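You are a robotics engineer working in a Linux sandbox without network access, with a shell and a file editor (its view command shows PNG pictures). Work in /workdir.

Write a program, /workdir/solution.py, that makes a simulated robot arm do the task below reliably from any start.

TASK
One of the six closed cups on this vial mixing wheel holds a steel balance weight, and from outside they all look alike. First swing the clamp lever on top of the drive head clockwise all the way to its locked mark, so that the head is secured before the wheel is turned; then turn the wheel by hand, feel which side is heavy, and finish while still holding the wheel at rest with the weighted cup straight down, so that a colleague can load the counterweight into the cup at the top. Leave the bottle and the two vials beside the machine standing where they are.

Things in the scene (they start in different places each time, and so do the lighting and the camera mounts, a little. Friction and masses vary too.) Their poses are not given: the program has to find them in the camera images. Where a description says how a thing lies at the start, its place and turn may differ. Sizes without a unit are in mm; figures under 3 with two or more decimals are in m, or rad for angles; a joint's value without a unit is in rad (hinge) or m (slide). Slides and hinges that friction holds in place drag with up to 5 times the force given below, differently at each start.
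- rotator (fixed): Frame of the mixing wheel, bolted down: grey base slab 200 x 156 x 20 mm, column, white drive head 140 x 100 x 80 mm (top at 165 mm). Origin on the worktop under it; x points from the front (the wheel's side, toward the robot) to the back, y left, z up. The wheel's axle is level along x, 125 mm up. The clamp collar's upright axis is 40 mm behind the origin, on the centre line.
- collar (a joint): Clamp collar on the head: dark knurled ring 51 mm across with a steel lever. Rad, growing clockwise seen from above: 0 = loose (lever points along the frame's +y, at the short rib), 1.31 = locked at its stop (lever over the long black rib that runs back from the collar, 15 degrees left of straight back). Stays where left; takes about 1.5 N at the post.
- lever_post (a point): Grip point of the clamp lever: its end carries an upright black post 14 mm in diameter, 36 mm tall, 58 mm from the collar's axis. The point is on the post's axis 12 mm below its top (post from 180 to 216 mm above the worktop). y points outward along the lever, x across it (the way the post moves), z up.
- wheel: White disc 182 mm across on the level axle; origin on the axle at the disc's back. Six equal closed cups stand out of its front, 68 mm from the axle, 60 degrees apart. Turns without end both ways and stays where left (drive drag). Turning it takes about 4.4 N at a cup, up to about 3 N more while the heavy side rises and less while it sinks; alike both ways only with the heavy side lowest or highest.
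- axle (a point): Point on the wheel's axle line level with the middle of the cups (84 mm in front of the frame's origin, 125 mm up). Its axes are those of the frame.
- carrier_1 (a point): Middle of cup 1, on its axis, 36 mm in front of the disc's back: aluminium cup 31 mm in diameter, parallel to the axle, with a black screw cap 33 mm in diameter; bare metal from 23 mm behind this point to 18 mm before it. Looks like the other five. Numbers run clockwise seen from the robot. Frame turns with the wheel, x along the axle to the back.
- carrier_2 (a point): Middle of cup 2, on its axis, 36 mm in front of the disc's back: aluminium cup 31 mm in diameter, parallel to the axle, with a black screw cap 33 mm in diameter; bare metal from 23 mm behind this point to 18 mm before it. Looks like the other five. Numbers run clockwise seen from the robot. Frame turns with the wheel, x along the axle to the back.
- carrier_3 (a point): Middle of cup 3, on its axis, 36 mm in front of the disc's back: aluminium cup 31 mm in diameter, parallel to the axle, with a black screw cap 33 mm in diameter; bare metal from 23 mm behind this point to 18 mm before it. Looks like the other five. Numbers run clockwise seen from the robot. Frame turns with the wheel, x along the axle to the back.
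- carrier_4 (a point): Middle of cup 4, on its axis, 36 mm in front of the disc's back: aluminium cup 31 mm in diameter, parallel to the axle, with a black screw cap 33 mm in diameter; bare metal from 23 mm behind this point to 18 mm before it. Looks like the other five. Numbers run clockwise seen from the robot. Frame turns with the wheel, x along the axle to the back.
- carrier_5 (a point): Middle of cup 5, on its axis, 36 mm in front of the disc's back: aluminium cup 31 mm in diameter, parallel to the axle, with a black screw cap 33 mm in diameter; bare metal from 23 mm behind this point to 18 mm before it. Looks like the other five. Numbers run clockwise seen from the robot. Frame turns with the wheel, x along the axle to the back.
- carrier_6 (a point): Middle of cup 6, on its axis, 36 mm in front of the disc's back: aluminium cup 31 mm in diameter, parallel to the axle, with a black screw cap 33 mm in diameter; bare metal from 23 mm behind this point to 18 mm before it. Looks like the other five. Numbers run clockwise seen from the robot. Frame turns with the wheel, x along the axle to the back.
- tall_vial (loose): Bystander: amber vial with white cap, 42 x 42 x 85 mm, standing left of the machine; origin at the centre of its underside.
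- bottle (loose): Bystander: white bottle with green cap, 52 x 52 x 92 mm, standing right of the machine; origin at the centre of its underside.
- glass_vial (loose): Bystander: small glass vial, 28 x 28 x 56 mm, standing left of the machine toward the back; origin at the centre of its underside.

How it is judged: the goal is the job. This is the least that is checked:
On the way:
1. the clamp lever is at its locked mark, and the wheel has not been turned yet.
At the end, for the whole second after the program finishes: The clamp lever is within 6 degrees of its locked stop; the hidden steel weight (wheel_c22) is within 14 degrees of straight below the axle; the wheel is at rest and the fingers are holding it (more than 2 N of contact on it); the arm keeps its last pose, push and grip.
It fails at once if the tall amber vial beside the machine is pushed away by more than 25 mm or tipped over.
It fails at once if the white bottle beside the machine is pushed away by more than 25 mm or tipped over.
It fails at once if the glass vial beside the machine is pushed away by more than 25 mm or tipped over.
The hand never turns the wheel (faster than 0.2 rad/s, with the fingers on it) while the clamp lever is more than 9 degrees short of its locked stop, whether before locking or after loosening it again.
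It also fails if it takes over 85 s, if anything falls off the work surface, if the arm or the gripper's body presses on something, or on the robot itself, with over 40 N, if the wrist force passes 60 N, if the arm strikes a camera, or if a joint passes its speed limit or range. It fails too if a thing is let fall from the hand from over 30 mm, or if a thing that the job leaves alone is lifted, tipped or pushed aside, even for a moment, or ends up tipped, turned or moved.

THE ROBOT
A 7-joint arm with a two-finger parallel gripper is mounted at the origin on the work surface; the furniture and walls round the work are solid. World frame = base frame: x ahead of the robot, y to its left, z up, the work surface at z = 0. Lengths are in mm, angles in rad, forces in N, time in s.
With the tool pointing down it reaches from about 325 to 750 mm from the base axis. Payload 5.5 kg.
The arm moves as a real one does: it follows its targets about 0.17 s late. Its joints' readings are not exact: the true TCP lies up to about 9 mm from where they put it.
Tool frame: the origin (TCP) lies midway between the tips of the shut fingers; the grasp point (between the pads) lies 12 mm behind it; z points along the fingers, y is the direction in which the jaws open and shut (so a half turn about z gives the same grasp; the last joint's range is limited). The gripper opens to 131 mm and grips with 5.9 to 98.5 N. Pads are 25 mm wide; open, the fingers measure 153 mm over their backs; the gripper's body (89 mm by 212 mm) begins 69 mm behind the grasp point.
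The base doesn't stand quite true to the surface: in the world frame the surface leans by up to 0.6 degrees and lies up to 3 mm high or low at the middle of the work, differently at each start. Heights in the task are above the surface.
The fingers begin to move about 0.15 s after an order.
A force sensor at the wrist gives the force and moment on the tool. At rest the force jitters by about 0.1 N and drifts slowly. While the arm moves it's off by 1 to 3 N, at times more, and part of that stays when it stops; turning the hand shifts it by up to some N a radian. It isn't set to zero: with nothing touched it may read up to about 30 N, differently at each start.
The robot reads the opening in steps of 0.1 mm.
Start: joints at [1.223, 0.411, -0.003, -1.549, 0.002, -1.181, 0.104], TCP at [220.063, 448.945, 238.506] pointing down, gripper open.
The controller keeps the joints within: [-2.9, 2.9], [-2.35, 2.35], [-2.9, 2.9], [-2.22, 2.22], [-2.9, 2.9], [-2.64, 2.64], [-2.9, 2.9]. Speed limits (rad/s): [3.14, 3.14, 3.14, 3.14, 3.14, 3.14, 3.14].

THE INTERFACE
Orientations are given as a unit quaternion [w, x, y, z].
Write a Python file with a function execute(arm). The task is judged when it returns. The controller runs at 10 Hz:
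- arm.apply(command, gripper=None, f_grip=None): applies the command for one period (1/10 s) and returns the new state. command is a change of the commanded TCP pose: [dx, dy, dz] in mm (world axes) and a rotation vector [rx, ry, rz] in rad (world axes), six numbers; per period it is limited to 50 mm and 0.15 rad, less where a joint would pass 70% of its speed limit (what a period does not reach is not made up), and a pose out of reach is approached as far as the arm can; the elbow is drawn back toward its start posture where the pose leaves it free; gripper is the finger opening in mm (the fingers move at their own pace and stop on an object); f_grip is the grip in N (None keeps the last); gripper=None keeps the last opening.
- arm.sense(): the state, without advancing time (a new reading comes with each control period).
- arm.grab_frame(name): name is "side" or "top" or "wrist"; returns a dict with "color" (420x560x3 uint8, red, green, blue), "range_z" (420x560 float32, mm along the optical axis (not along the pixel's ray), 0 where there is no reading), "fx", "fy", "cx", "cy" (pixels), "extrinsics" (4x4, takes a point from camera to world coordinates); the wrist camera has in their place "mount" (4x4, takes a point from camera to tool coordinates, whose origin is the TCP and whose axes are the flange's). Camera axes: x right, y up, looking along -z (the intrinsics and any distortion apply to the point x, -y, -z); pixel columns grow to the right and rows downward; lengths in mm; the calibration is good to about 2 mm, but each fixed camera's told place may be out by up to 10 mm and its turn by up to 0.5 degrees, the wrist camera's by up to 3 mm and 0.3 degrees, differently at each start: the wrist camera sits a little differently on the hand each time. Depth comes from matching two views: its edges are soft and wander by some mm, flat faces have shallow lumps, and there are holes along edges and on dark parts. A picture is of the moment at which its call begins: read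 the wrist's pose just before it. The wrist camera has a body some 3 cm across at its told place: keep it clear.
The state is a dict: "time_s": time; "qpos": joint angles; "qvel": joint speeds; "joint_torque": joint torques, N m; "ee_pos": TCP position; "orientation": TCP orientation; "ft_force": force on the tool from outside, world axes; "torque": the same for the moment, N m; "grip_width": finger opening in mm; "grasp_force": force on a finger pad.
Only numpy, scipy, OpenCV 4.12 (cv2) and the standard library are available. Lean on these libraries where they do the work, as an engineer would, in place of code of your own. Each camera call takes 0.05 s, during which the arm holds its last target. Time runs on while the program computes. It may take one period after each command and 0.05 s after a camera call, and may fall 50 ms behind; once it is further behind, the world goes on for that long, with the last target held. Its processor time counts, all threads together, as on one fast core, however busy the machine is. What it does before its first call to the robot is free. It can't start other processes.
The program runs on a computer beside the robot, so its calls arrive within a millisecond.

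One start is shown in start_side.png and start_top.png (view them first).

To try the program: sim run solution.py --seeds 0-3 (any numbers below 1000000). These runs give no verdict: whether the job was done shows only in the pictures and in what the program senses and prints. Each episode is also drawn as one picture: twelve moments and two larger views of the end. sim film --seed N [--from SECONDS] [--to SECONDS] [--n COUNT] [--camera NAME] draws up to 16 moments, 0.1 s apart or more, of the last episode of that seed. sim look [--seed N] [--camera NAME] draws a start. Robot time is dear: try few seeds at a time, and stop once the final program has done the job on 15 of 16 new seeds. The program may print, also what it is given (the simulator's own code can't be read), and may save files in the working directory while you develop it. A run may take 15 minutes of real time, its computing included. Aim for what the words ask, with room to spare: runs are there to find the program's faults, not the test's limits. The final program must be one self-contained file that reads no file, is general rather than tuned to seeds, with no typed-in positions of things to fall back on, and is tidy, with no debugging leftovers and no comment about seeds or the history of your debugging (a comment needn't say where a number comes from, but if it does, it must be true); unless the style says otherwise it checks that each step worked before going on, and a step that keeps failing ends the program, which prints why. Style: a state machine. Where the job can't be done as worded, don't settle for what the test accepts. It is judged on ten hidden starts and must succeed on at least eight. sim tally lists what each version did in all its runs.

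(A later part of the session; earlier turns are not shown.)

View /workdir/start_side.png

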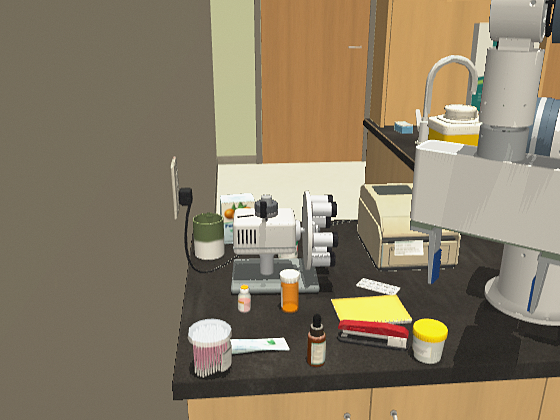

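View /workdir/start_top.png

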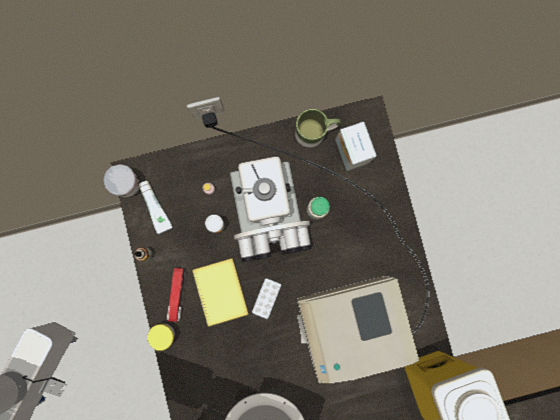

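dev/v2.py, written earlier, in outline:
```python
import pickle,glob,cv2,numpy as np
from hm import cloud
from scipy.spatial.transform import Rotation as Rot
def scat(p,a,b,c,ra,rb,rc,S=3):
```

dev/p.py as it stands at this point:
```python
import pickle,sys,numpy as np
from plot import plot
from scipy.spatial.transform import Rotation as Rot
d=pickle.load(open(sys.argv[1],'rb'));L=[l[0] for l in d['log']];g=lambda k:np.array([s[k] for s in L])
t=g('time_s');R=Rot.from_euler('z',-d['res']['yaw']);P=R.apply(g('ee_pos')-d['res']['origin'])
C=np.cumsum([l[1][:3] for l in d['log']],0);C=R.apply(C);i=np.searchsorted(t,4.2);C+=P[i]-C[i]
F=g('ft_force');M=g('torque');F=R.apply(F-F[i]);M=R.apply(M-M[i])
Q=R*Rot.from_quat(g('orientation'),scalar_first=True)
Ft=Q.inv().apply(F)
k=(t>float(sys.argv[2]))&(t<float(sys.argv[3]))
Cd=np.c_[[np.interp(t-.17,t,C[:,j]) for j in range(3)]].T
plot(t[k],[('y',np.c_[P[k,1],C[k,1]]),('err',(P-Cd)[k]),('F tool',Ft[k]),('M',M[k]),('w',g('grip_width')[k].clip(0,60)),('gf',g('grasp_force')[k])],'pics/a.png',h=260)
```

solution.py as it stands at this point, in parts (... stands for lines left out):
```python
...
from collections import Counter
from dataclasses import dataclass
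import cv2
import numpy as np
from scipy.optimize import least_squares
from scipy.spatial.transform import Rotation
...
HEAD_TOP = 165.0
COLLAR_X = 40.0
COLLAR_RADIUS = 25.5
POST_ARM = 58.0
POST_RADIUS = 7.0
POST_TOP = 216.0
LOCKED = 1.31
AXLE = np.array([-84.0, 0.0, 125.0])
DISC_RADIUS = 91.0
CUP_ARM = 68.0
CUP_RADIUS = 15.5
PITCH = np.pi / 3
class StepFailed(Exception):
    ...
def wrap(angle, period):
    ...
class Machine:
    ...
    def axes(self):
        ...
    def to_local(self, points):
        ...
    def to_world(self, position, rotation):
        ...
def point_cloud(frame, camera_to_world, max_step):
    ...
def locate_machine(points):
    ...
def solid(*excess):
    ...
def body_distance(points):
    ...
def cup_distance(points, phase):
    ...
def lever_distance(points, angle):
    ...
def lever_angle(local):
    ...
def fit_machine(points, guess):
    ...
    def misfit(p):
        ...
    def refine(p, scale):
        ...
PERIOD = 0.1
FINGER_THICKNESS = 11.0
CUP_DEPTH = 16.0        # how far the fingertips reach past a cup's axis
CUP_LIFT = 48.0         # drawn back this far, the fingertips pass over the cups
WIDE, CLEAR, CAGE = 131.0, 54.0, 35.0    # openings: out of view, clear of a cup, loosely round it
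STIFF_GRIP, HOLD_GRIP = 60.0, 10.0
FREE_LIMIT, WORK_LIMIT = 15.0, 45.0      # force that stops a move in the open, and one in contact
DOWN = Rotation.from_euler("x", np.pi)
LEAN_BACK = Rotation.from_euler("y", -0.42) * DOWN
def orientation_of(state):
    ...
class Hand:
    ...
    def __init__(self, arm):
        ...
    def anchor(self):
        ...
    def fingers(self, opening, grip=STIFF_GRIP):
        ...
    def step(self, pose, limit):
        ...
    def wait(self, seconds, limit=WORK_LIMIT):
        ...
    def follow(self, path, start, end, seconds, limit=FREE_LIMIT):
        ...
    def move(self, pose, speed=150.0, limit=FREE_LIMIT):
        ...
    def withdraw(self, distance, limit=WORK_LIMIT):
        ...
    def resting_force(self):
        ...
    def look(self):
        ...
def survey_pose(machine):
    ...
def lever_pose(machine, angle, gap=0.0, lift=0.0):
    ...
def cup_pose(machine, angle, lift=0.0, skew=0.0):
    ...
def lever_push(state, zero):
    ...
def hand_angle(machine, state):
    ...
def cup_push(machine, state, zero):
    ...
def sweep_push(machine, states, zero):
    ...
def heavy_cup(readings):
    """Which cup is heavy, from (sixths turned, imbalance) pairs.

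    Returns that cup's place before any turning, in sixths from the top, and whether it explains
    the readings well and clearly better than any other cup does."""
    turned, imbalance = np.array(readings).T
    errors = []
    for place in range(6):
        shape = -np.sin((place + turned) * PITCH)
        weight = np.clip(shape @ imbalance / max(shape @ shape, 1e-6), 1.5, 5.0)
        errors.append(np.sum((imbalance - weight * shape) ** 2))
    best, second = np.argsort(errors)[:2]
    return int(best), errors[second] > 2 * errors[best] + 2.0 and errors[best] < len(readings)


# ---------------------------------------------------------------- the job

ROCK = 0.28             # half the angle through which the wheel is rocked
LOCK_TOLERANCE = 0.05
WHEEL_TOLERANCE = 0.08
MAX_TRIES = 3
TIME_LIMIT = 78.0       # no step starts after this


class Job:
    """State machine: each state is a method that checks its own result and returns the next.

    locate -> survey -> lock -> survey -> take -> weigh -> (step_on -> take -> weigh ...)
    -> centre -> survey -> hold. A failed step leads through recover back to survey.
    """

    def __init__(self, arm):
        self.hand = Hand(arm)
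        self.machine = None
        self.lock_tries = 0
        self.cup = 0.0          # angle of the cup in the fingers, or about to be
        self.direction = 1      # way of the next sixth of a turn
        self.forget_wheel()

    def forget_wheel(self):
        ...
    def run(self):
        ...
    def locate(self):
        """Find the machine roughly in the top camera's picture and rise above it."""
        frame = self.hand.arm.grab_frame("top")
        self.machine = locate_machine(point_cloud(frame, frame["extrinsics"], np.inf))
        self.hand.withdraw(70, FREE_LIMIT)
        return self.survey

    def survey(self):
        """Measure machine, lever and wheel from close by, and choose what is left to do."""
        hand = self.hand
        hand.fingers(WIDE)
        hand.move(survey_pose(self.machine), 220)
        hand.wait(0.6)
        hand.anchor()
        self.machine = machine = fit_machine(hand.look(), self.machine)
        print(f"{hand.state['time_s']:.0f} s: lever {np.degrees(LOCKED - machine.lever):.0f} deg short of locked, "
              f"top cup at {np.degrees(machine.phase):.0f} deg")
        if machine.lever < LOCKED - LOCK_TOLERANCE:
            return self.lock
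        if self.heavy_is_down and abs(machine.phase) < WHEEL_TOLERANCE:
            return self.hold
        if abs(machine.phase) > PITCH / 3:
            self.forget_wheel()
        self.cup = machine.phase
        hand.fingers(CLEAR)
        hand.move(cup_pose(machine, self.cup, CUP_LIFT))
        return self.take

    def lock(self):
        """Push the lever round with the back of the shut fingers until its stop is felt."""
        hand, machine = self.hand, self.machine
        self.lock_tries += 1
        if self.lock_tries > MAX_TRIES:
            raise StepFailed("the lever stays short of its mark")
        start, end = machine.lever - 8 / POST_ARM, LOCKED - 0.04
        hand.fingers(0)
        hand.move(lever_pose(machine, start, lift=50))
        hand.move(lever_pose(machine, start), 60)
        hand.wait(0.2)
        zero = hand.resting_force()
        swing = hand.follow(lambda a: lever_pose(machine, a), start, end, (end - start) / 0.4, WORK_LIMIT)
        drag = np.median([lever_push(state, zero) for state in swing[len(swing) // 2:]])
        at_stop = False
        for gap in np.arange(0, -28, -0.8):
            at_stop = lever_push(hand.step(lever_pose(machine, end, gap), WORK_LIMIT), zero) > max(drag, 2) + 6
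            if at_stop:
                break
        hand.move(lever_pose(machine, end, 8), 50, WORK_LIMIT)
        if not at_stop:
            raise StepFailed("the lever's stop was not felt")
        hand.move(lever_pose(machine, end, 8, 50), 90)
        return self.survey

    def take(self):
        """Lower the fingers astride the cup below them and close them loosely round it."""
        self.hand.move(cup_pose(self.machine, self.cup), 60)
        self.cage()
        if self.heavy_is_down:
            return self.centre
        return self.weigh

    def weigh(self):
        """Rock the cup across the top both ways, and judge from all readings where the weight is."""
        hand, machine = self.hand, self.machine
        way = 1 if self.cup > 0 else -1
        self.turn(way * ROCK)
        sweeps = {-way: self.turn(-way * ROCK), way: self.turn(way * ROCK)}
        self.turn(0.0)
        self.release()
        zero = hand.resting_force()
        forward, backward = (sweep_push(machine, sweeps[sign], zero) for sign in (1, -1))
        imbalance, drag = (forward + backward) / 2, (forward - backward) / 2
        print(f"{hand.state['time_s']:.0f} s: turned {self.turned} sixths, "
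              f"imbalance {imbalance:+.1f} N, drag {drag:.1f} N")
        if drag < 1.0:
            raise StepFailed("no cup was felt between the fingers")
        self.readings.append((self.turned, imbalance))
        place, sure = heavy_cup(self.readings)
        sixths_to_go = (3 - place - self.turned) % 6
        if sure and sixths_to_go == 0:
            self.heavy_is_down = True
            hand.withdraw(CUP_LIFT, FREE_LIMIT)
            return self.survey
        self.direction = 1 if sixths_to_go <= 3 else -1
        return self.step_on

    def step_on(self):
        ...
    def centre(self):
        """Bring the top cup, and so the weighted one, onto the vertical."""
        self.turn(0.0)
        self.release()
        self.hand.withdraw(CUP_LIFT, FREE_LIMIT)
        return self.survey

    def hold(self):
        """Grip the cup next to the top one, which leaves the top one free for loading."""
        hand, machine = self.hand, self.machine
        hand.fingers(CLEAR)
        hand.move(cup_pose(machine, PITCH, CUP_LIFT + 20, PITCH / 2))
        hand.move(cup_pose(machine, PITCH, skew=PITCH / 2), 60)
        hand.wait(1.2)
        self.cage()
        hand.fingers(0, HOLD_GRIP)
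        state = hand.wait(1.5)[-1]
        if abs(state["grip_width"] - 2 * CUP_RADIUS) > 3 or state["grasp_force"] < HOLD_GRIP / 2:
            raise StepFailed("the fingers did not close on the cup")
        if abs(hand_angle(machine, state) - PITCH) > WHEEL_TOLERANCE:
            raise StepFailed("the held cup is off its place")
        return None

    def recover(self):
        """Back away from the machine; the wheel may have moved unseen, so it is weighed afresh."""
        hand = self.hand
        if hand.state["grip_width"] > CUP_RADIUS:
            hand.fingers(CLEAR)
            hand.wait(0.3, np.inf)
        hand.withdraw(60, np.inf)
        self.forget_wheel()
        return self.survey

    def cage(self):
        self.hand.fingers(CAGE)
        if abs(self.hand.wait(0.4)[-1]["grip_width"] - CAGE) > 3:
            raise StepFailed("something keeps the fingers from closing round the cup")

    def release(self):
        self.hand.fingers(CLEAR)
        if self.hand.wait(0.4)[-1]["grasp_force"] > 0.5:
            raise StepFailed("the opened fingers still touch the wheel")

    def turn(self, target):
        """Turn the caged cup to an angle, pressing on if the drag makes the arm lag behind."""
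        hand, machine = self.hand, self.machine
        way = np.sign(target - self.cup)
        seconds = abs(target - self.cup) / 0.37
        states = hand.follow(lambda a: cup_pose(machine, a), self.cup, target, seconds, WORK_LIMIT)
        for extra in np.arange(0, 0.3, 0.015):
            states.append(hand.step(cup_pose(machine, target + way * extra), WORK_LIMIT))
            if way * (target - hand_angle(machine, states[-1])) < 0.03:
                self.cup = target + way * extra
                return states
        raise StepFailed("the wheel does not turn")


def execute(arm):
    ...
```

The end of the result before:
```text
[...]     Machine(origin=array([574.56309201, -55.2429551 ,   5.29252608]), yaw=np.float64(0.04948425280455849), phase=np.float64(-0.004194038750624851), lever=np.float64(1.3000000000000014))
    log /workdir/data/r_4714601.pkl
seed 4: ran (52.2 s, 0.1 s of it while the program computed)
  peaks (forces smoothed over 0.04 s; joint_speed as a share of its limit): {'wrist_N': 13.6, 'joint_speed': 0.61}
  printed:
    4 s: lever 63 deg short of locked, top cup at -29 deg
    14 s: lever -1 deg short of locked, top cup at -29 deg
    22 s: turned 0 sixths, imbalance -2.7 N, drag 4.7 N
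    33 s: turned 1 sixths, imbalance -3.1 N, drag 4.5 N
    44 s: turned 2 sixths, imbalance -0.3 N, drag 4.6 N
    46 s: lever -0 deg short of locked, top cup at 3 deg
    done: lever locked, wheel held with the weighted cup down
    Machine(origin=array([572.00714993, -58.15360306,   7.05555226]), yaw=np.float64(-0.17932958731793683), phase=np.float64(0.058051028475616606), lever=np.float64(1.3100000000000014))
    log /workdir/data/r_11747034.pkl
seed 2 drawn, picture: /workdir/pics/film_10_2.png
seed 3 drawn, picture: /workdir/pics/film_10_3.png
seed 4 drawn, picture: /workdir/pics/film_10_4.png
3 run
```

```bash
cd /workdir; sed -i 's/np.searchsorted(t,4.2)/np.searchsorted(t,3.9)-1/' dev/p.py; python3 dev/p.py data/r_388718.pkl 4 53
```

View /workdir/pics/a.png

View /workdir/pics/film_10_2.png

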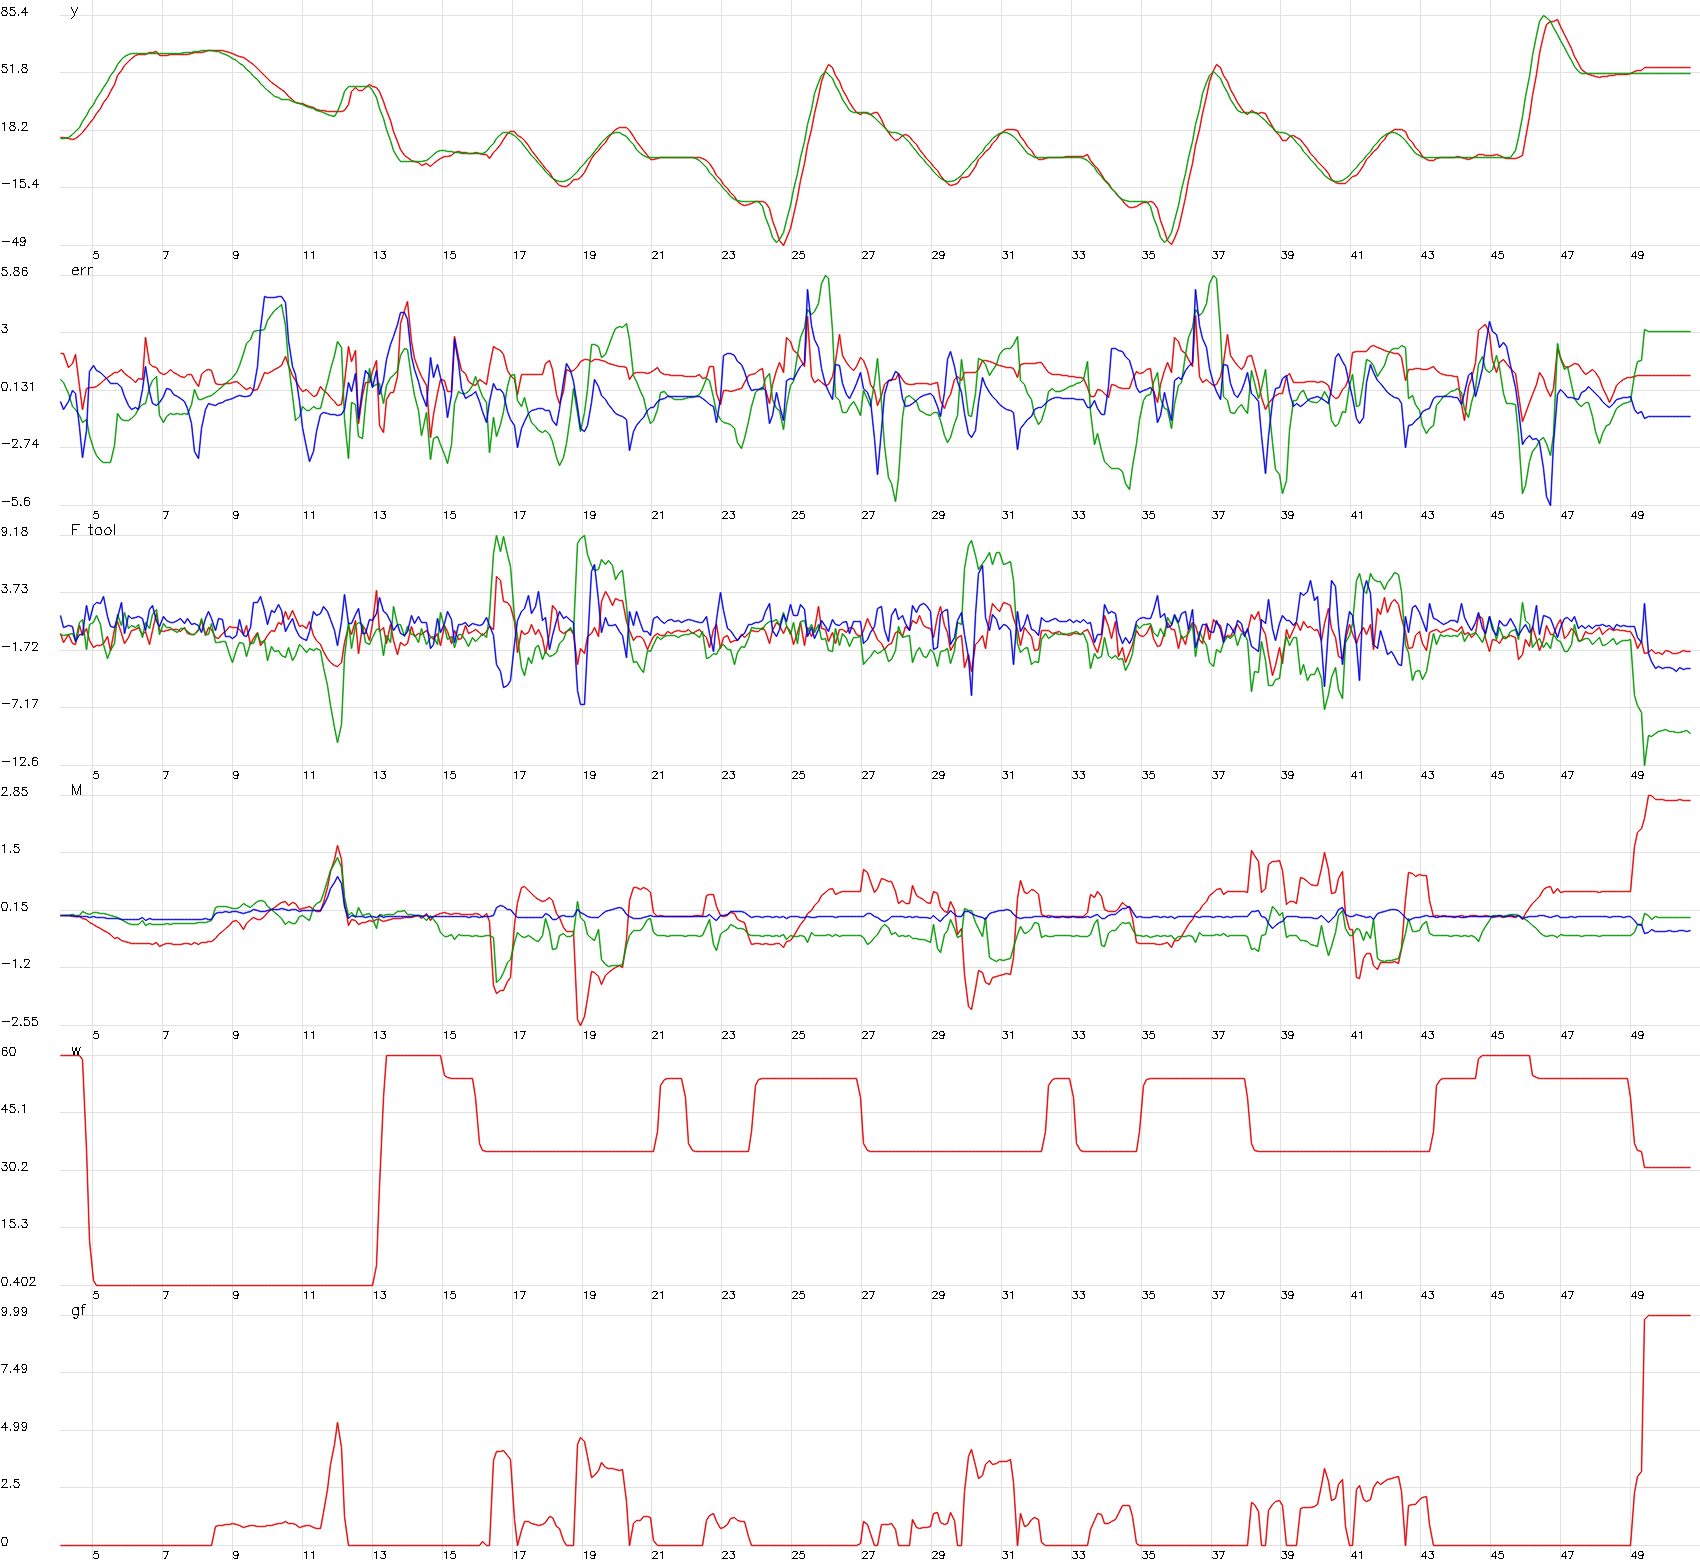

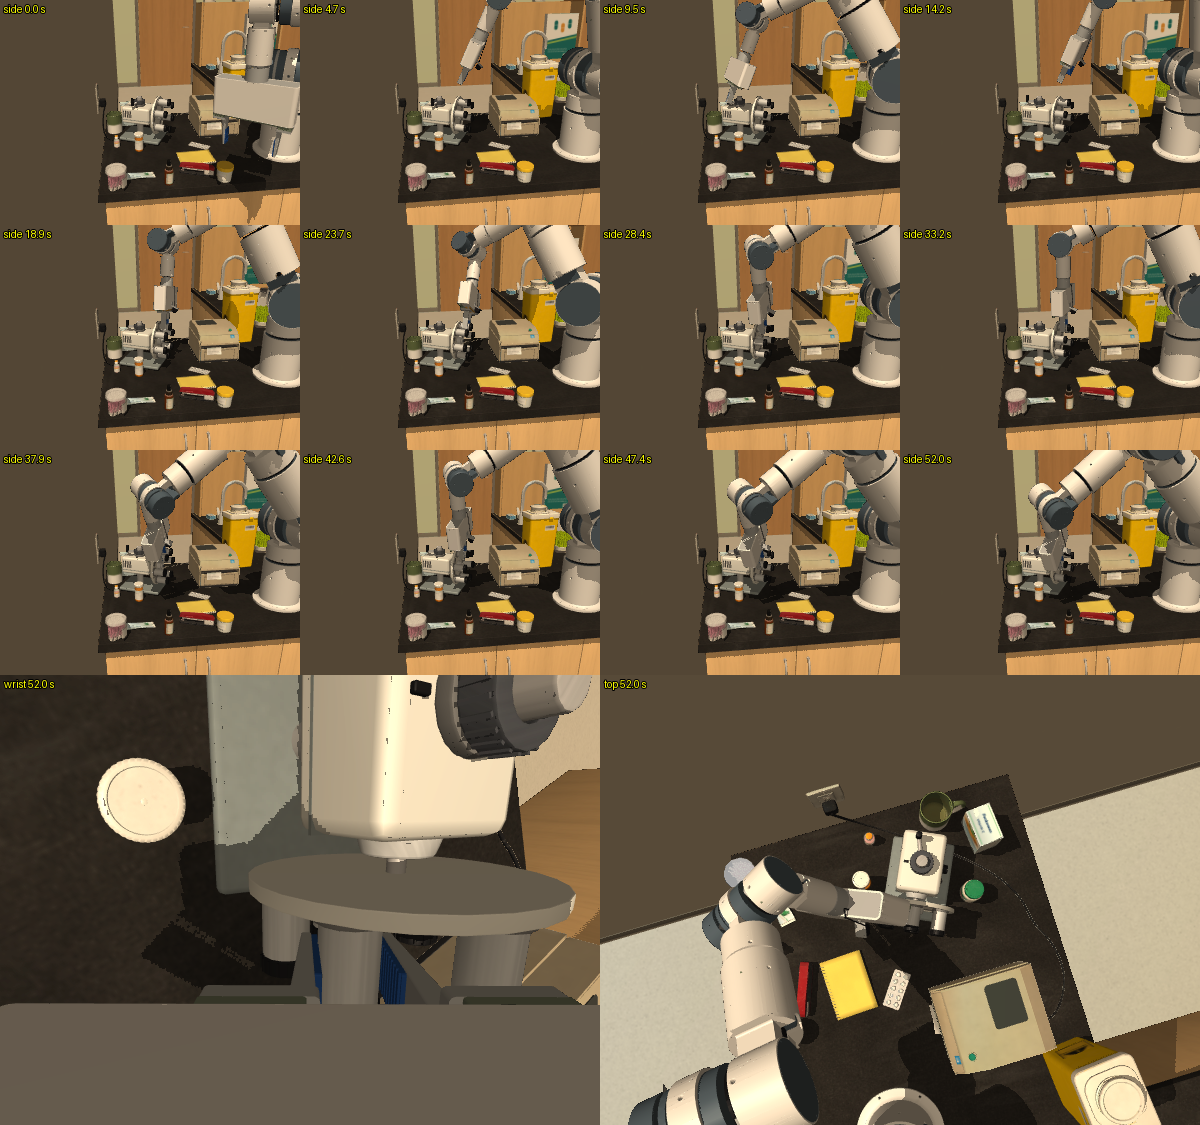

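```bash
cd /workdir; python3 - <<'E'
s=open('solution.py').read()
def rep(a,b):
    global s
    assert s.count(a)==1,a
    s=s.replace(a,b)
rep('''    locate -> survey -> lock -> survey -> take -> weigh -> (step_on -> take -> weigh ...)
    -> centre -> survey -> hold. A failed step leads through recover back to survey.
''','''    locate -> survey -> lock -> approach -> take -> weigh -> (step_on -> take -> weigh ...)
    -> survey -> hold, with approach -> take -> centre before the hold if the wheel is left askew.
    A failed step leads through recover back to survey.
''')
rep("        self.lock_tries = 0\n","")
a=s.index('    def survey(self)');b=s.index('    def lock(self)')
s=s[:a]+'''    def survey(self):
        """Look from close by and choose what is left to do."""
        machine = self.measure()
        if machine.lever < LOCKED - LOCK_TOLERANCE:
            return self.lock
        if abs(machine.phase) > PITCH / 3:
            self.forget_wheel()
        if self.heavy_is_down and abs(machine.phase) < WHEEL_TOLERANCE:
            return self.hold
        return self.approach

'''+s[b:]
rep('''        self.lock_tries += 1
        if self.lock_tries > MAX_TRIES:
            raise StepFailed("the lever stays short of its mark")
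''','')
rep('''        hand.move(lever_pose(machine, end, 8, 50), 90)
        return self.survey
''','''        hand.move(lever_pose(machine, end, 8, 50), 90)
        if self.measure().lever < LOCKED - LOCK_TOLERANCE:
            raise StepFailed("the lever is short of its mark")
        return self.approach

    def approach(self):
        """Move over the cup nearest the top."""
        self.cup = self.machine.phase
        self.hand.fingers(CLEAR)
        self.hand.move(cup_pose(self.machine, self.cup, CUP_LIFT))
        return self.take
''')
rep('''        if self.heavy_is_down:
            return self.centre
        return self.weigh
''','''        return self.centre if self.heavy_is_down else self.weigh
''')
rep('''        self.turn(way * ROCK)
        sweeps = {-way: self.turn(-way * ROCK), way: self.turn(way * ROCK)}
        self.turn(0.0)
''','''        if abs(self.cup) < ROCK:
            self.turn(way * ROCK)
        sweeps = {-way: self.turn(-way * ROCK), way: self.turn(way * ROCK)}
        self.turn(0.0)
''')
rep('''        self.hand.withdraw(CUP_LIFT, FREE_LIMIT)
        return self.survey

    def hold''','''        self.hand.withdraw(CUP_LIFT, FREE_LIMIT)
        if abs(self.measure().phase) >= WHEEL_TOLERANCE:
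            raise StepFailed("the wheel is still askew")
        return self.hold

    def hold''')
rep('''        hand.fingers(CLEAR)
        hand.move(cup_pose(machine, PITCH, CUP_LIFT + 20, PITCH / 2))
        hand.move(cup_pose(machine, PITCH, skew=PITCH / 2), 60)
''','''        cup = machine.phase + PITCH
        hand.fingers(CLEAR)
        hand.move(cup_pose(machine, cup, CUP_LIFT + 20, PITCH / 2))
        hand.move(cup_pose(machine, cup, skew=PITCH / 2), 60)
''')
rep("- PITCH) > WHEEL_TOLERANCE:","- PITCH) > 1.5 * WHEEL_TOLERANCE:")
rep('''Back away from the machine; the wheel may have moved unseen, so it is weighed afresh.''','''Back away from the machine. An unfinished search may have lost count, so it starts afresh.''')
rep('''        hand.withdraw(60, np.inf)
        self.forget_wheel()
        return self.survey

''','''        hand.withdraw(60, np.inf)
        if not self.heavy_is_down:
            self.forget_wheel()
        return self.survey

    # Actions that the states share.

    def measure(self):
        """Fit machine, lever and wheel in a fresh picture from the survey pose."""
        hand = self.hand
        hand.fingers(WIDE)
        hand.move(survey_pose(self.machine), 220)
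        hand.wait(0.6)
        hand.anchor()
        self.machine = machine = fit_machine(hand.look(), self.machine)
        print(f"{hand.state['time_s']:.0f} s: lever {np.degrees(LOCKED - machine.lever):.0f} deg short of locked, "
              f"top cup at {np.degrees(machine.phase):.0f} deg")
        return machine

''')
rep('''        seconds = abs(target - self.cup) / 0.37
        states = hand.follow(lambda a: cup_pose(machine, a), self.cup, target, seconds, WORK_LIMIT)
        for extra in np.arange(0, 0.3, 0.015):
            states.append(hand.step(cup_pose(machine, target + way * extra), WORK_LIMIT))
            if way * (target - hand_angle(machine, states[-1])) < 0.03:
                self.cup = target + way * extra
''','''        end = target + way * CAGE_PLAY
        states = hand.follow(lambda a: cup_pose(machine, a), self.cup, end, abs(end - self.cup) / 0.4, WORK_LIMIT)
        for angle in end + way * np.arange(0, 0.3, 0.015):
            states.append(hand.step(cup_pose(machine, angle), WORK_LIMIT))
            if way * (end - hand_angle(machine, states[-1])) < 0.04:
                self.cup = angle
''')
rep('''ROCK = 0.28             # half the angle through which the wheel is rocked
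''','''ROCK = 0.25             # half the angle through which the wheel is rocked
CAGE_PLAY = (CAGE / 2 - CUP_RADIUS) / CUP_ARM    # angle by which a caged cup trails the hand
''')
rep("# angle of the cup in the fingers, or about to be","# the hand's commanded angle on the wheel")
rep('''        self.cup = 0.0          #''','''        self.angle = 0.0        #''')
s=s.replace("self.cup","self.angle")
open('solution.py','w').write(s)
E
cat solution.py dev/wrap.txt > dev/logged.py; sim run dev/logged.py --seeds 0-1;  sim run dev/logged.py --seeds 5-6
```

```text
seed 0: ran (39.39 s, 0.09 s of it while the program computed)
  peaks (forces smoothed over 0.04 s; joint_speed as a share of its limit): {'wrist_N': 12.5, 'joint_speed': 0.56}
  printed:
    4 s: lever 60 deg short of locked, top cup at 16 deg
    14 s: lever -1 deg short of locked, top cup at 16 deg
    21 s: turned 0 sixths, imbalance +2.9 N, drag 4.6 N
    31 s: turned -1 sixths, imbalance +0.0 N, drag 4.7 N
    33 s: lever -1 deg short of locked, top cup at 1 deg
    done: lever locked, wheel held with the weighted cup down
    Machine(origin=array([592.05112717,   9.77304798,   9.50380702]), yaw=np.float64(-0.20424852069138053), phase=np.float64(0.01309490897585075), lever=np.float64(1.3200000000000014))
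    log /workdir/data/r_5198403.pkl
seed 1: ran (62.2 s, 0.1 s of it while the program computed)
  peaks (forces smoothed over 0.04 s; joint_speed as a share of its limit): {'wrist_N': 16.18, 'joint_speed': 0.53}
  printed:
    4 s: lever 69 deg short of locked, top cup at 20 deg
    15 s: lever 1 deg short of locked, top cup at 20 deg
    22 s: turned 0 sixths, imbalance -0.3 N, drag 5.0 N
    33 s: turned 1 sixths, imbalance -3.1 N, drag 4.6 N
    44 s: turned 2 sixths, imbalance -2.9 N, drag 4.1 N
    54 s: turned 3 sixths, imbalance -0.1 N, drag 4.4 N
    56 s: lever 1 deg short of locked, top cup at 3 deg
    done: lever locked, wheel held with the weighted cup down
    Machine(origin=array([611.06122069,  10.59466804,   4.80292184]), yaw=np.float64(0.1985562737076607), phase=np.float64(0.060991447243528674), lever=np.float64(1.2900000000000014))
    log /workdir/data/r_1485605.pkl
seed 0 drawn, picture: /workdir/pics/film_12_0.png
seed 1 drawn, picture: /workdir/pics/film_12_1.png
2 run
seed 5: ran (69.76 s, 0.11 s of it while the program computed)
  peaks (forces smoothed over 0.04 s; joint_speed as a share of its limit): {'wrist_N': 10.75, 'joint_speed': 0.55}
  printed:
    4 s: lever 74 deg short of locked, top cup at 29 deg
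    15 s: lever -1 deg short of locked, top cup at 29 deg
    22 s: turned 0 sixths, imbalance -0.7 N, drag 4.3 N
    33 s: turned 1 sixths, imbalance -2.8 N, drag 5.0 N
    43 s: turned 2 sixths, imbalance -2.3 N, drag 4.2 N
    54 s: turned 3 sixths, imbalance -0.3 N, drag 4.5 N
    56 s: lever -1 deg short of locked, top cup at 5 deg
    hold failed: the held cup is off its place
    63 s: lever -1 deg short of locked, top cup at 4 deg
    done: lever locked, wheel held with the weighted cup down
    Machine(origin=array([583.73238595, -10.9856213 ,   5.34189777]), yaw=np.float64(-0.08727675797174586), phase=np.float64(0.06810689792744207), lever=np.float64(1.3200000000000014))
    log /workdir/data/r_2282900.pkl
seed 6: ran (50.01 s, 0.11 s of it while the program computed)
  peaks (forces smoothed over 0.04 s; joint_speed as a share of its limit): {'wrist_N': 11.69, 'joint_speed': 0.61}
  printed:
    3 s: lever 55 deg short of locked, top cup at 26 deg
    14 s: lever -1 deg short of locked, top cup at 26 deg
    21 s: turned 0 sixths, imbalance +3.4 N, drag 4.6 N
    31 s: turned -1 sixths, imbalance +2.7 N, drag 4.4 N
    42 s: turned -2 sixths, imbalance -0.4 N, drag 4.5 N
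    44 s: lever -0 deg short of locked, top cup at -0 deg
    done: lever locked, wheel held with the weighted cup down
    Machine(origin=array([562.29261977, 104.58470761,   9.88582914]), yaw=np.float64(-0.05219614773570052), phase=np.float64(-0.000771241114153387), lever=np.float64(1.3100000000000014))
    log /workdir/data/r_5210470.pkl
seed 5 drawn, picture: /workdir/pics/film_14_5.png
seed 6 drawn, picture: /workdir/pics/film_14_6.png
2 run
```

```bash
cd /workdir; cat > dev/r.py <<'E'
import sys;sys.path.insert(0,'/workdir')
import solution as S,pickle,numpy as np
from v2 import W
np.set_printoptions(precision=1,suppress=True,linewidth=220)
for fn in sys.argv[1:]:
    d=pickle.load(open(fn,'rb'));m=S.Machine(d['res']['origin'],d['res']['yaw']);L=[l[0] for l in d['log']];t=np.array([s['time_s'] for s in L])
    fr=[f for f in d['frames'] if f[0]=='wrist'];ms=[S.fit_machine(S.point_cloud(f[2],W(f[1],f[2]),8),m) for f in fr]
    i=np.searchsorted(t,fr[2][1]['time_s'])
    print(fn,'phases',np.degrees([q.phase for q in ms]),[q.origin for q in ms])
    k=range(i-42,i-16)
    print(' a ',np.degrees([S.hand_angle(ms[1],L[j]) for j in k]));print(' gf',np.array([L[j]['grasp_force'] for j in k]))
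    k=range(i+20,min(i+50,len(L)))
    print(' hold a ',np.degrees([S.hand_angle(ms[2],L[j]) for j in k]));print(' gf',np.array([L[j]['grasp_force'] for j in k]));print(' F',L[k[-1]]['ft_force']-L[k[3]]['ft_force'])
E
python3 dev/r.py data/r_5198403.pkl data/r_1485605.pkl data/r_2282900.pkl data/r_5210470.pkl
```

```text
data/r_5198403.pkl phases [15.9 15.8  0.8] [array([591.9,   9.9,   9.1]), array([591.8,   9.9,   9.4]), array([592.1,   9.8,   9.5])]
 a  [-8.  -4.8 -1.9  0.9  3.7  6.5  9.3 12.2 14.2 15.3 15.6 15.7 15.8 13.3  9.4  6.3  3.1 -0.2 -2.2 -2.6 -1.9 -0.9 -0.7 -0.6 -0.7 -0.6]
 gf [1.8 1.7 1.8 1.9 1.9 2.  2.1 2.4 2.4 3.1 3.3 2.8 1.2 0.  1.6 1.6 1.8 1.8 1.8 0.3 0.  0.  0.  0.  0.  0. ]
 hold a  [59.6 61.1 61.7 61.6 61.5 61.3 61.4 61.7 61.9 62.  62.  62.  62.  62.  62.  62.  62.  62.  62.7 62.7 62.7 62.7 62.7 62.7 62.7 62.7 62.7 62.7 62.7 62.6]
 gf [ 0.  0.  0.  0.  0.  0.  0.  0.  0.  0.  0.  0.  0.  0.  0.  0.  0.  0.  9. 10. 10. 10. 10. 10. 10. 10. 10. 10. 10. 10.]
 F [ 1.4  5.5 -3.9]
data/r_1485605.pkl phases [19.4 19.5  3.5] [array([611. ,  11.2,   4.7]), array([611. ,  10.9,   4.8]), array([611.1,  10.6,   4.8])]
 a  [  7.8   4.5   1.4  -1.8  -4.9  -7.8 -10.6 -13.7 -16.  -17.2 -17.7 -17.7 -15.8 -12.9  -9.4  -5.8  -2.5   1.    3.1   3.5   2.7   1.6   1.5   1.6   1.6   1.6]
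 gf [1.9 2.1 2.3 1.7 1.8 2.  2.5 2.8 2.9 3.  3.2 0.9 0.  1.5 1.6 1.7 1.9 1.9 2.  0.3 0.  0.  0.  0.  0.  0. ]
 hold a  [62.5 64.1 64.3 63.7 63.4 64.2 64.7 64.8 64.9 64.9 64.9 64.9 64.9 64.9 64.9 64.9 64.9 64.9 65.6 65.6 65.6 65.6 65.6 65.6 65.6 65.6 65.6 65.6 65.6 65.6]
 gf [ 0.  0.  0.  0.  0.  0.  0.  0.  0.  0.  0.  0.  0.  0.  0.  0.  0.  0.  9. 10. 10. 10. 10. 10. 10. 10. 10. 10. 10. 10.]
 F [-2.   5.8 -4.8]
data/r_2282900.pkl phases [28.9 28.9  4.5  3.9] [array([583.3, -10.8,   5.2]), array([583.2, -10.9,   5.2]), array([583.7, -11.1,   5.5]), array([583.7, -11. ,   5.3])]
 a  [  9.    5.8   2.7  -0.2  -3.   -5.8  -9.  -12.4 -14.3 -15.4 -15.4 -15.3 -12.3 -11.2  -8.   -4.2   0.3   3.5   5.5   5.8   4.6   3.2   2.9   2.9   2.9   2.9]
 gf [1.6 1.6 1.7 1.7 2.7 3.2 3.  2.  2.  2.2 2.5 0.  0.  2.8 2.6 2.4 1.9 2.  2.  0.1 0.  0.  0.  0.  0.  0. ]
 hold a  [63.3 64.9 65.5 65.3 65.1 65.3 65.7 65.8 65.9 65.9 65.9 65.9 65.9 65.9 65.9 65.9 66.5 66.5 67.3 67.2 67.2 67.2 67.2 67.2 67.2 67.2 67.2 67.2 67.2 67.2]
 gf [ 0.   0.   0.   0.   0.   0.   0.   0.   0.   0.   0.   0.   0.   0.   0.   0.   1.   1.5  9.3 10.  10.  10.  10.  10.  10.  10.  10.  10.  10.  10. ]
 F [-1.   6.7 -2.7]
data/r_5210470.pkl phases [26.5 26.4 -0.1] [array([561.9, 105.3,   9.6]), array([561.6, 104.7,   9.8]), array([562.3, 104.6,   9.9])]
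 a  [-8.3 -5.1 -2.2  0.6  3.4  6.2  9.1 11.9 13.9 15.  15.4 15.4 15.6 13.7  9.3  5.9  2.8 -0.5 -2.5 -2.9 -2.3 -1.3 -1.1 -0.9 -0.8 -0.7]
 gf [1.9 1.7 1.8 1.9 1.9 2.  2.2 2.5 2.6 3.  3.2 2.7 1.7 0.  1.7 1.6 1.8 1.7 1.8 0.3 0.  0.  0.  0.  0.  0. ]
 hold a  [58.7 60.3 60.8 60.7 60.5 60.6 60.9 61.1 61.1 61.2 61.2 61.2 61.2 61.2 61.2 61.2 61.2 61.2 62.1 62.1 62.1 62.1 62.1 62.1 62.1 62.1 62.1 62.1 62.1 62.1]
 gf [ 0.  0.  0.  0.  0.  0.  0.  0.  0.  0.  0.  0.  0.  0.  0.  0.  0.  0.  9. 10. 10. 10. 10. 10. 10. 10. 10. 10. 10. 10.]
 F [ 0.2  5.5 -3.9]
```

```bash
cd /workdir; python3 - <<'E'
s=open('solution.py').read()
def rep(a,b):
    global s
    assert s.count(a)==1,a
    s=s.replace(a,b)
rep('''ROCK = 0.25             # half the angle through which the wheel is rocked
CAGE_PLAY = (CAGE / 2 - CUP_RADIUS) / CUP_ARM    # angle by which a caged cup trails the hand
''','''ROCK = 0.265            # half the angle through which the wheel is rocked
LEAD = 0.015            # a caged cup trails the hand, which therefore goes this much further
''')
rep("way * CAGE_PLAY","way * LEAD")
rep("1.5 * WHEEL_TOLERANCE","HOLD_TOLERANCE")
rep("WHEEL_TOLERANCE = 0.08\n","WHEEL_TOLERANCE = 0.08  # as seen by the camera\nHOLD_TOLERANCE = 0.14   # as told by the arm, which flexes under the grip\n")
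open('solution.py','w').write(s)
E
sim run solution.py --seeds 100-103
```

```bash
cd /workdir; sed -n '/^# -* the job/,$p' solution.py
```

```text
seed 100: ran (60.21 s, 0.11 s of it while the program computed)
  peaks (forces smoothed over 0.04 s; joint_speed as a share of its limit): {'wrist_N': 9.99, 'joint_speed': 0.57}
  printed:
    4 s: lever 56 deg short of locked, top cup at -24 deg
    14 s: lever 1 deg short of locked, top cup at -24 deg
    21 s: turned 0 sixths, imbalance +0.6 N, drag 4.3 N
    31 s: turned 1 sixths, imbalance -2.8 N, drag 4.4 N
    42 s: turned 2 sixths, imbalance -3.1 N, drag 4.4 N
    52 s: turned 3 sixths, imbalance +0.1 N, drag 4.7 N
    54 s: lever 1 deg short of locked, top cup at 3 deg
    done: lever locked, wheel held with the weighted cup down
seed 101: ran (39.7 s, 0.1 s of it while the program computed)
  peaks (forces smoothed over 0.04 s; joint_speed as a share of its limit): {'wrist_N': 13.62, 'joint_speed': 0.49}
  printed:
    4 s: lever 69 deg short of locked, top cup at 15 deg
    15 s: lever 1 deg short of locked, top cup at 15 deg
    21 s: turned 0 sixths, imbalance +2.9 N, drag 5.0 N
    32 s: turned -1 sixths, imbalance +0.0 N, drag 4.0 N
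    33 s: lever 2 deg short of locked, top cup at -2 deg
    done: lever locked, wheel held with the weighted cup down
seed 102: ran (61.11 s, 0.11 s of it while the program computed)
  peaks (forces smoothed over 0.04 s; joint_speed as a share of its limit): {'wrist_N': 15.69, 'joint_speed': 0.55}
  printed:
    4 s: lever 61 deg short of locked, top cup at 9 deg
    15 s: lever -1 deg short of locked, top cup at 9 deg
    21 s: turned 0 sixths, imbalance +0.1 N, drag 5.1 N
    32 s: turned 1 sixths, imbalance -3.5 N, drag 4.7 N
    43 s: turned 2 sixths, imbalance -3.0 N, drag 4.3 N
    53 s: turned 3 sixths, imbalance +0.4 N, drag 4.2 N
    55 s: lever -1 deg short of locked, top cup at 4 deg
    done: lever locked, wheel held with the weighted cup down
seed 103: ran (39.5 s, 0.1 s of it while the program computed)
  peaks (forces smoothed over 0.04 s; joint_speed as a share of its limit): {'wrist_N': 17.96, 'joint_speed': 0.59}
  printed:
    4 s: lever 58 deg short of locked, top cup at -21 deg
    14 s: lever 1 deg short of locked, top cup at -21 deg
    21 s: turned 0 sixths, imbalance -2.6 N, drag 4.4 N
    31 s: turned 1 sixths, imbalance -0.2 N, drag 3.9 N
    33 s: lever 2 deg short of locked, top cup at -1 deg
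    done: lever locked, wheel held with the weighted cup down
seed 100 drawn, picture: /workdir/pics/film_18_100.png
seed 101 drawn, picture: /workdir/pics/film_18_101.png
seed 102 drawn, picture: /workdir/pics/film_18_102.png
seed 103 drawn, picture: /workdir/pics/film_18_103.png
4 run
```

```text
# ---------------------------------------------------------------- the job

ROCK = 0.265            # half the angle through which the wheel is rocked
LEAD = 0.015            # a caged cup trails the hand, which therefore goes this much further
LOCK_TOLERANCE = 0.05
WHEEL_TOLERANCE = 0.08  # as seen by the camera
HOLD_TOLERANCE = 0.14   # as told by the arm, which flexes under the grip
MAX_TRIES = 3
TIME_LIMIT = 78.0       # no step starts after this


class Job:
    """State machine: each state is a method that checks its own result and returns the next.

    locate -> survey -> lock -> approach -> take -> weigh -> (step_on -> take -> weigh ...)
    -> survey -> hold, with approach -> take -> centre before the hold if the wheel is left askew.
    A failed step leads through recover back to survey.
    """

    def __init__(self, arm):
        self.hand = Hand(arm)
        self.machine = None
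        self.angle = 0.0        # the hand's commanded angle on the wheel
        self.direction = 1      # way of the next sixth of a turn
        self.forget_wheel()

    def forget_wheel(self):
        self.readings = []
        self.turned = 0
        self.heavy_is_down = False

    def run(self):
        failures = Counter()
        state = self.locate
        while state:
            name = state.__name__
            if self.hand.state["time_s"] > TIME_LIMIT:
                print(f"stopped before {name}: out of time")
                return
            try:
                state = state()
            except StepFailed as why:
                failures[name] += 1
                if failures[name] == MAX_TRIES or state == self.recover:
                    print(f"stopped: {name} keeps failing: {why}")
                    return
                print(f"{name} failed: {why}")
                state = self.recover if self.machine else self.locate
        print("done: lever locked, wheel held with the weighted cup down")

    def locate(self):
        """Find the machine roughly in the top camera's picture and rise above it."""
        frame = self.hand.arm.grab_frame("top")
        self.machine = locate_machine(point_cloud(frame, frame["extrinsics"], np.inf))
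        self.hand.withdraw(70, FREE_LIMIT)
        return self.survey

    def survey(self):
        """Look from close by and choose what is left to do."""
        machine = self.measure()
        if machine.lever < LOCKED - LOCK_TOLERANCE:
            return self.lock
        if abs(machine.phase) > PITCH / 3:
            self.forget_wheel()
        if self.heavy_is_down and abs(machine.phase) < WHEEL_TOLERANCE:
            return self.hold
        return self.approach

    def lock(self):
        """Push the lever round with the back of the shut fingers until its stop is felt."""
        hand, machine = self.hand, self.machine
        start, end = machine.lever - 8 / POST_ARM, LOCKED - 0.04
        hand.fingers(0)
        hand.move(lever_pose(machine, start, lift=50))
        hand.move(lever_pose(machine, start), 60)
        hand.wait(0.2)
        zero = hand.resting_force()
        swing = hand.follow(lambda a: lever_pose(machine, a), start, end, (end - start) / 0.4, WORK_LIMIT)
        drag = np.median([lever_push(state, zero) for state in swing[len(swing) // 2:]])
        at_stop = False
        for gap in np.arange(0, -28, -0.8):
            at_stop = lever_push(hand.step(lever_pose(machine, end, gap), WORK_LIMIT), zero) > max(drag, 2) + 6
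            if at_stop:
                break
        hand.move(lever_pose(machine, end, 8), 50, WORK_LIMIT)
        if not at_stop:
            raise StepFailed("the lever's stop was not felt")
        hand.move(lever_pose(machine, end, 8, 50), 90)
        if self.measure().lever < LOCKED - LOCK_TOLERANCE:
            raise StepFailed("the lever is short of its mark")
        return self.approach

    def approach(self):
        """Move over the cup nearest the top."""
        self.angle = self.machine.phase
        self.hand.fingers(CLEAR)
        self.hand.move(cup_pose(self.machine, self.angle, CUP_LIFT))
        return self.take

    def take(self):
        """Lower the fingers astride the cup below them and close them loosely round it."""
        self.hand.move(cup_pose(self.machine, self.angle), 60)
        self.cage()
        return self.centre if self.heavy_is_down else self.weigh

    def weigh(self):
        """Rock the cup across the top both ways, and judge from all readings where the weight is."""
        hand, machine = self.hand, self.machine
        way = 1 if self.angle > 0 else -1
        if abs(self.angle) < ROCK:
            self.turn(way * ROCK)
        sweeps = {-way: self.turn(-way * ROCK), way: self.turn(way * ROCK)}
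        self.turn(0.0)
        self.release()
        zero = hand.resting_force()
        forward, backward = (sweep_push(machine, sweeps[sign], zero) for sign in (1, -1))
        imbalance, drag = (forward + backward) / 2, (forward - backward) / 2
        print(f"{hand.state['time_s']:.0f} s: turned {self.turned} sixths, "
              f"imbalance {imbalance:+.1f} N, drag {drag:.1f} N")
        if drag < 1.0:
            raise StepFailed("no cup was felt between the fingers")
        self.readings.append((self.turned, imbalance))
        place, sure = heavy_cup(self.readings)
        sixths_to_go = (3 - place - self.turned) % 6
        if sure and sixths_to_go == 0:
            self.heavy_is_down = True
            hand.withdraw(CUP_LIFT, FREE_LIMIT)
            return self.survey
        self.direction = 1 if sixths_to_go <= 3 else -1
        return self.step_on

    def step_on(self):
        """Carry the top cup half a pitch aside and move over the one that follows it."""
        hand, machine = self.hand, self.machine
        left_at = self.direction * PITCH / 2
        self.cage()
        self.turn(left_at)
        self.release()
        hand.withdraw(CUP_LIFT, FREE_LIMIT)
        self.angle = -left_at
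        self.turned += self.direction
        hand.follow(lambda a: cup_pose(machine, a, CUP_LIFT), left_at, self.angle, 1.4)
        return self.take

    def centre(self):
        """Bring the top cup, and so the weighted one, onto the vertical."""
        self.turn(0.0)
        self.release()
        self.hand.withdraw(CUP_LIFT, FREE_LIMIT)
        if abs(self.measure().phase) >= WHEEL_TOLERANCE:
            raise StepFailed("the wheel is still askew")
        return self.hold

    def hold(self):
        """Grip the cup next to the top one, which leaves the top one free for loading."""
        hand, machine = self.hand, self.machine
        cup = machine.phase + PITCH
        hand.fingers(CLEAR)
        hand.move(cup_pose(machine, cup, CUP_LIFT + 20, PITCH / 2))
        hand.move(cup_pose(machine, cup, skew=PITCH / 2), 60)
        hand.wait(1.2)
        self.cage()
        hand.fingers(0, HOLD_GRIP)
        state = hand.wait(1.5)[-1]
        if abs(state["grip_width"] - 2 * CUP_RADIUS) > 3 or state["grasp_force"] < HOLD_GRIP / 2:
            raise StepFailed("the fingers did not close on the cup")
        if abs(hand_angle(machine, state) - PITCH) > HOLD_TOLERANCE:
            raise StepFailed("the held cup is off its place")
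        return None

    def recover(self):
        """Back away from the machine. An unfinished search may have lost count, so it starts afresh."""
        hand = self.hand
        if hand.state["grip_width"] > CUP_RADIUS:
            hand.fingers(CLEAR)
            hand.wait(0.3, np.inf)
        hand.withdraw(60, np.inf)
        if not self.heavy_is_down:
            self.forget_wheel()
        return self.survey

    # Actions that the states share.

    def measure(self):
        """Fit machine, lever and wheel in a fresh picture from the survey pose."""
        hand = self.hand
        hand.fingers(WIDE)
        hand.move(survey_pose(self.machine), 220)
        hand.wait(0.6)
        hand.anchor()
        self.machine = machine = fit_machine(hand.look(), self.machine)
        print(f"{hand.state['time_s']:.0f} s: lever {np.degrees(LOCKED - machine.lever):.0f} deg short of locked, "
              f"top cup at {np.degrees(machine.phase):.0f} deg")
        return machine

    def cage(self):
        self.hand.fingers(CAGE)
        if abs(self.hand.wait(0.4)[-1]["grip_width"] - CAGE) > 3:
            raise StepFailed("something keeps the fingers from closing round the cup")

    def release(self):
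        self.hand.fingers(CLEAR)
        if self.hand.wait(0.4)[-1]["grasp_force"] > 0.5:
            raise StepFailed("the opened fingers still touch the wheel")

    def turn(self, target):
        """Turn the caged cup to an angle, pressing on if the drag makes the arm lag behind."""
        hand, machine = self.hand, self.machine
        way = np.sign(target - self.angle)
        end = target + way * LEAD
        states = hand.follow(lambda a: cup_pose(machine, a), self.angle, end, abs(end - self.angle) / 0.4, WORK_LIMIT)
        for angle in end + way * np.arange(0, 0.3, 0.015):
            states.append(hand.step(cup_pose(machine, angle), WORK_LIMIT))
            if way * (end - hand_angle(machine, states[-1])) < 0.04:
                self.angle = angle
                return states
        raise StepFailed("the wheel does not turn")


def execute(arm):
    Job(arm).run()
```

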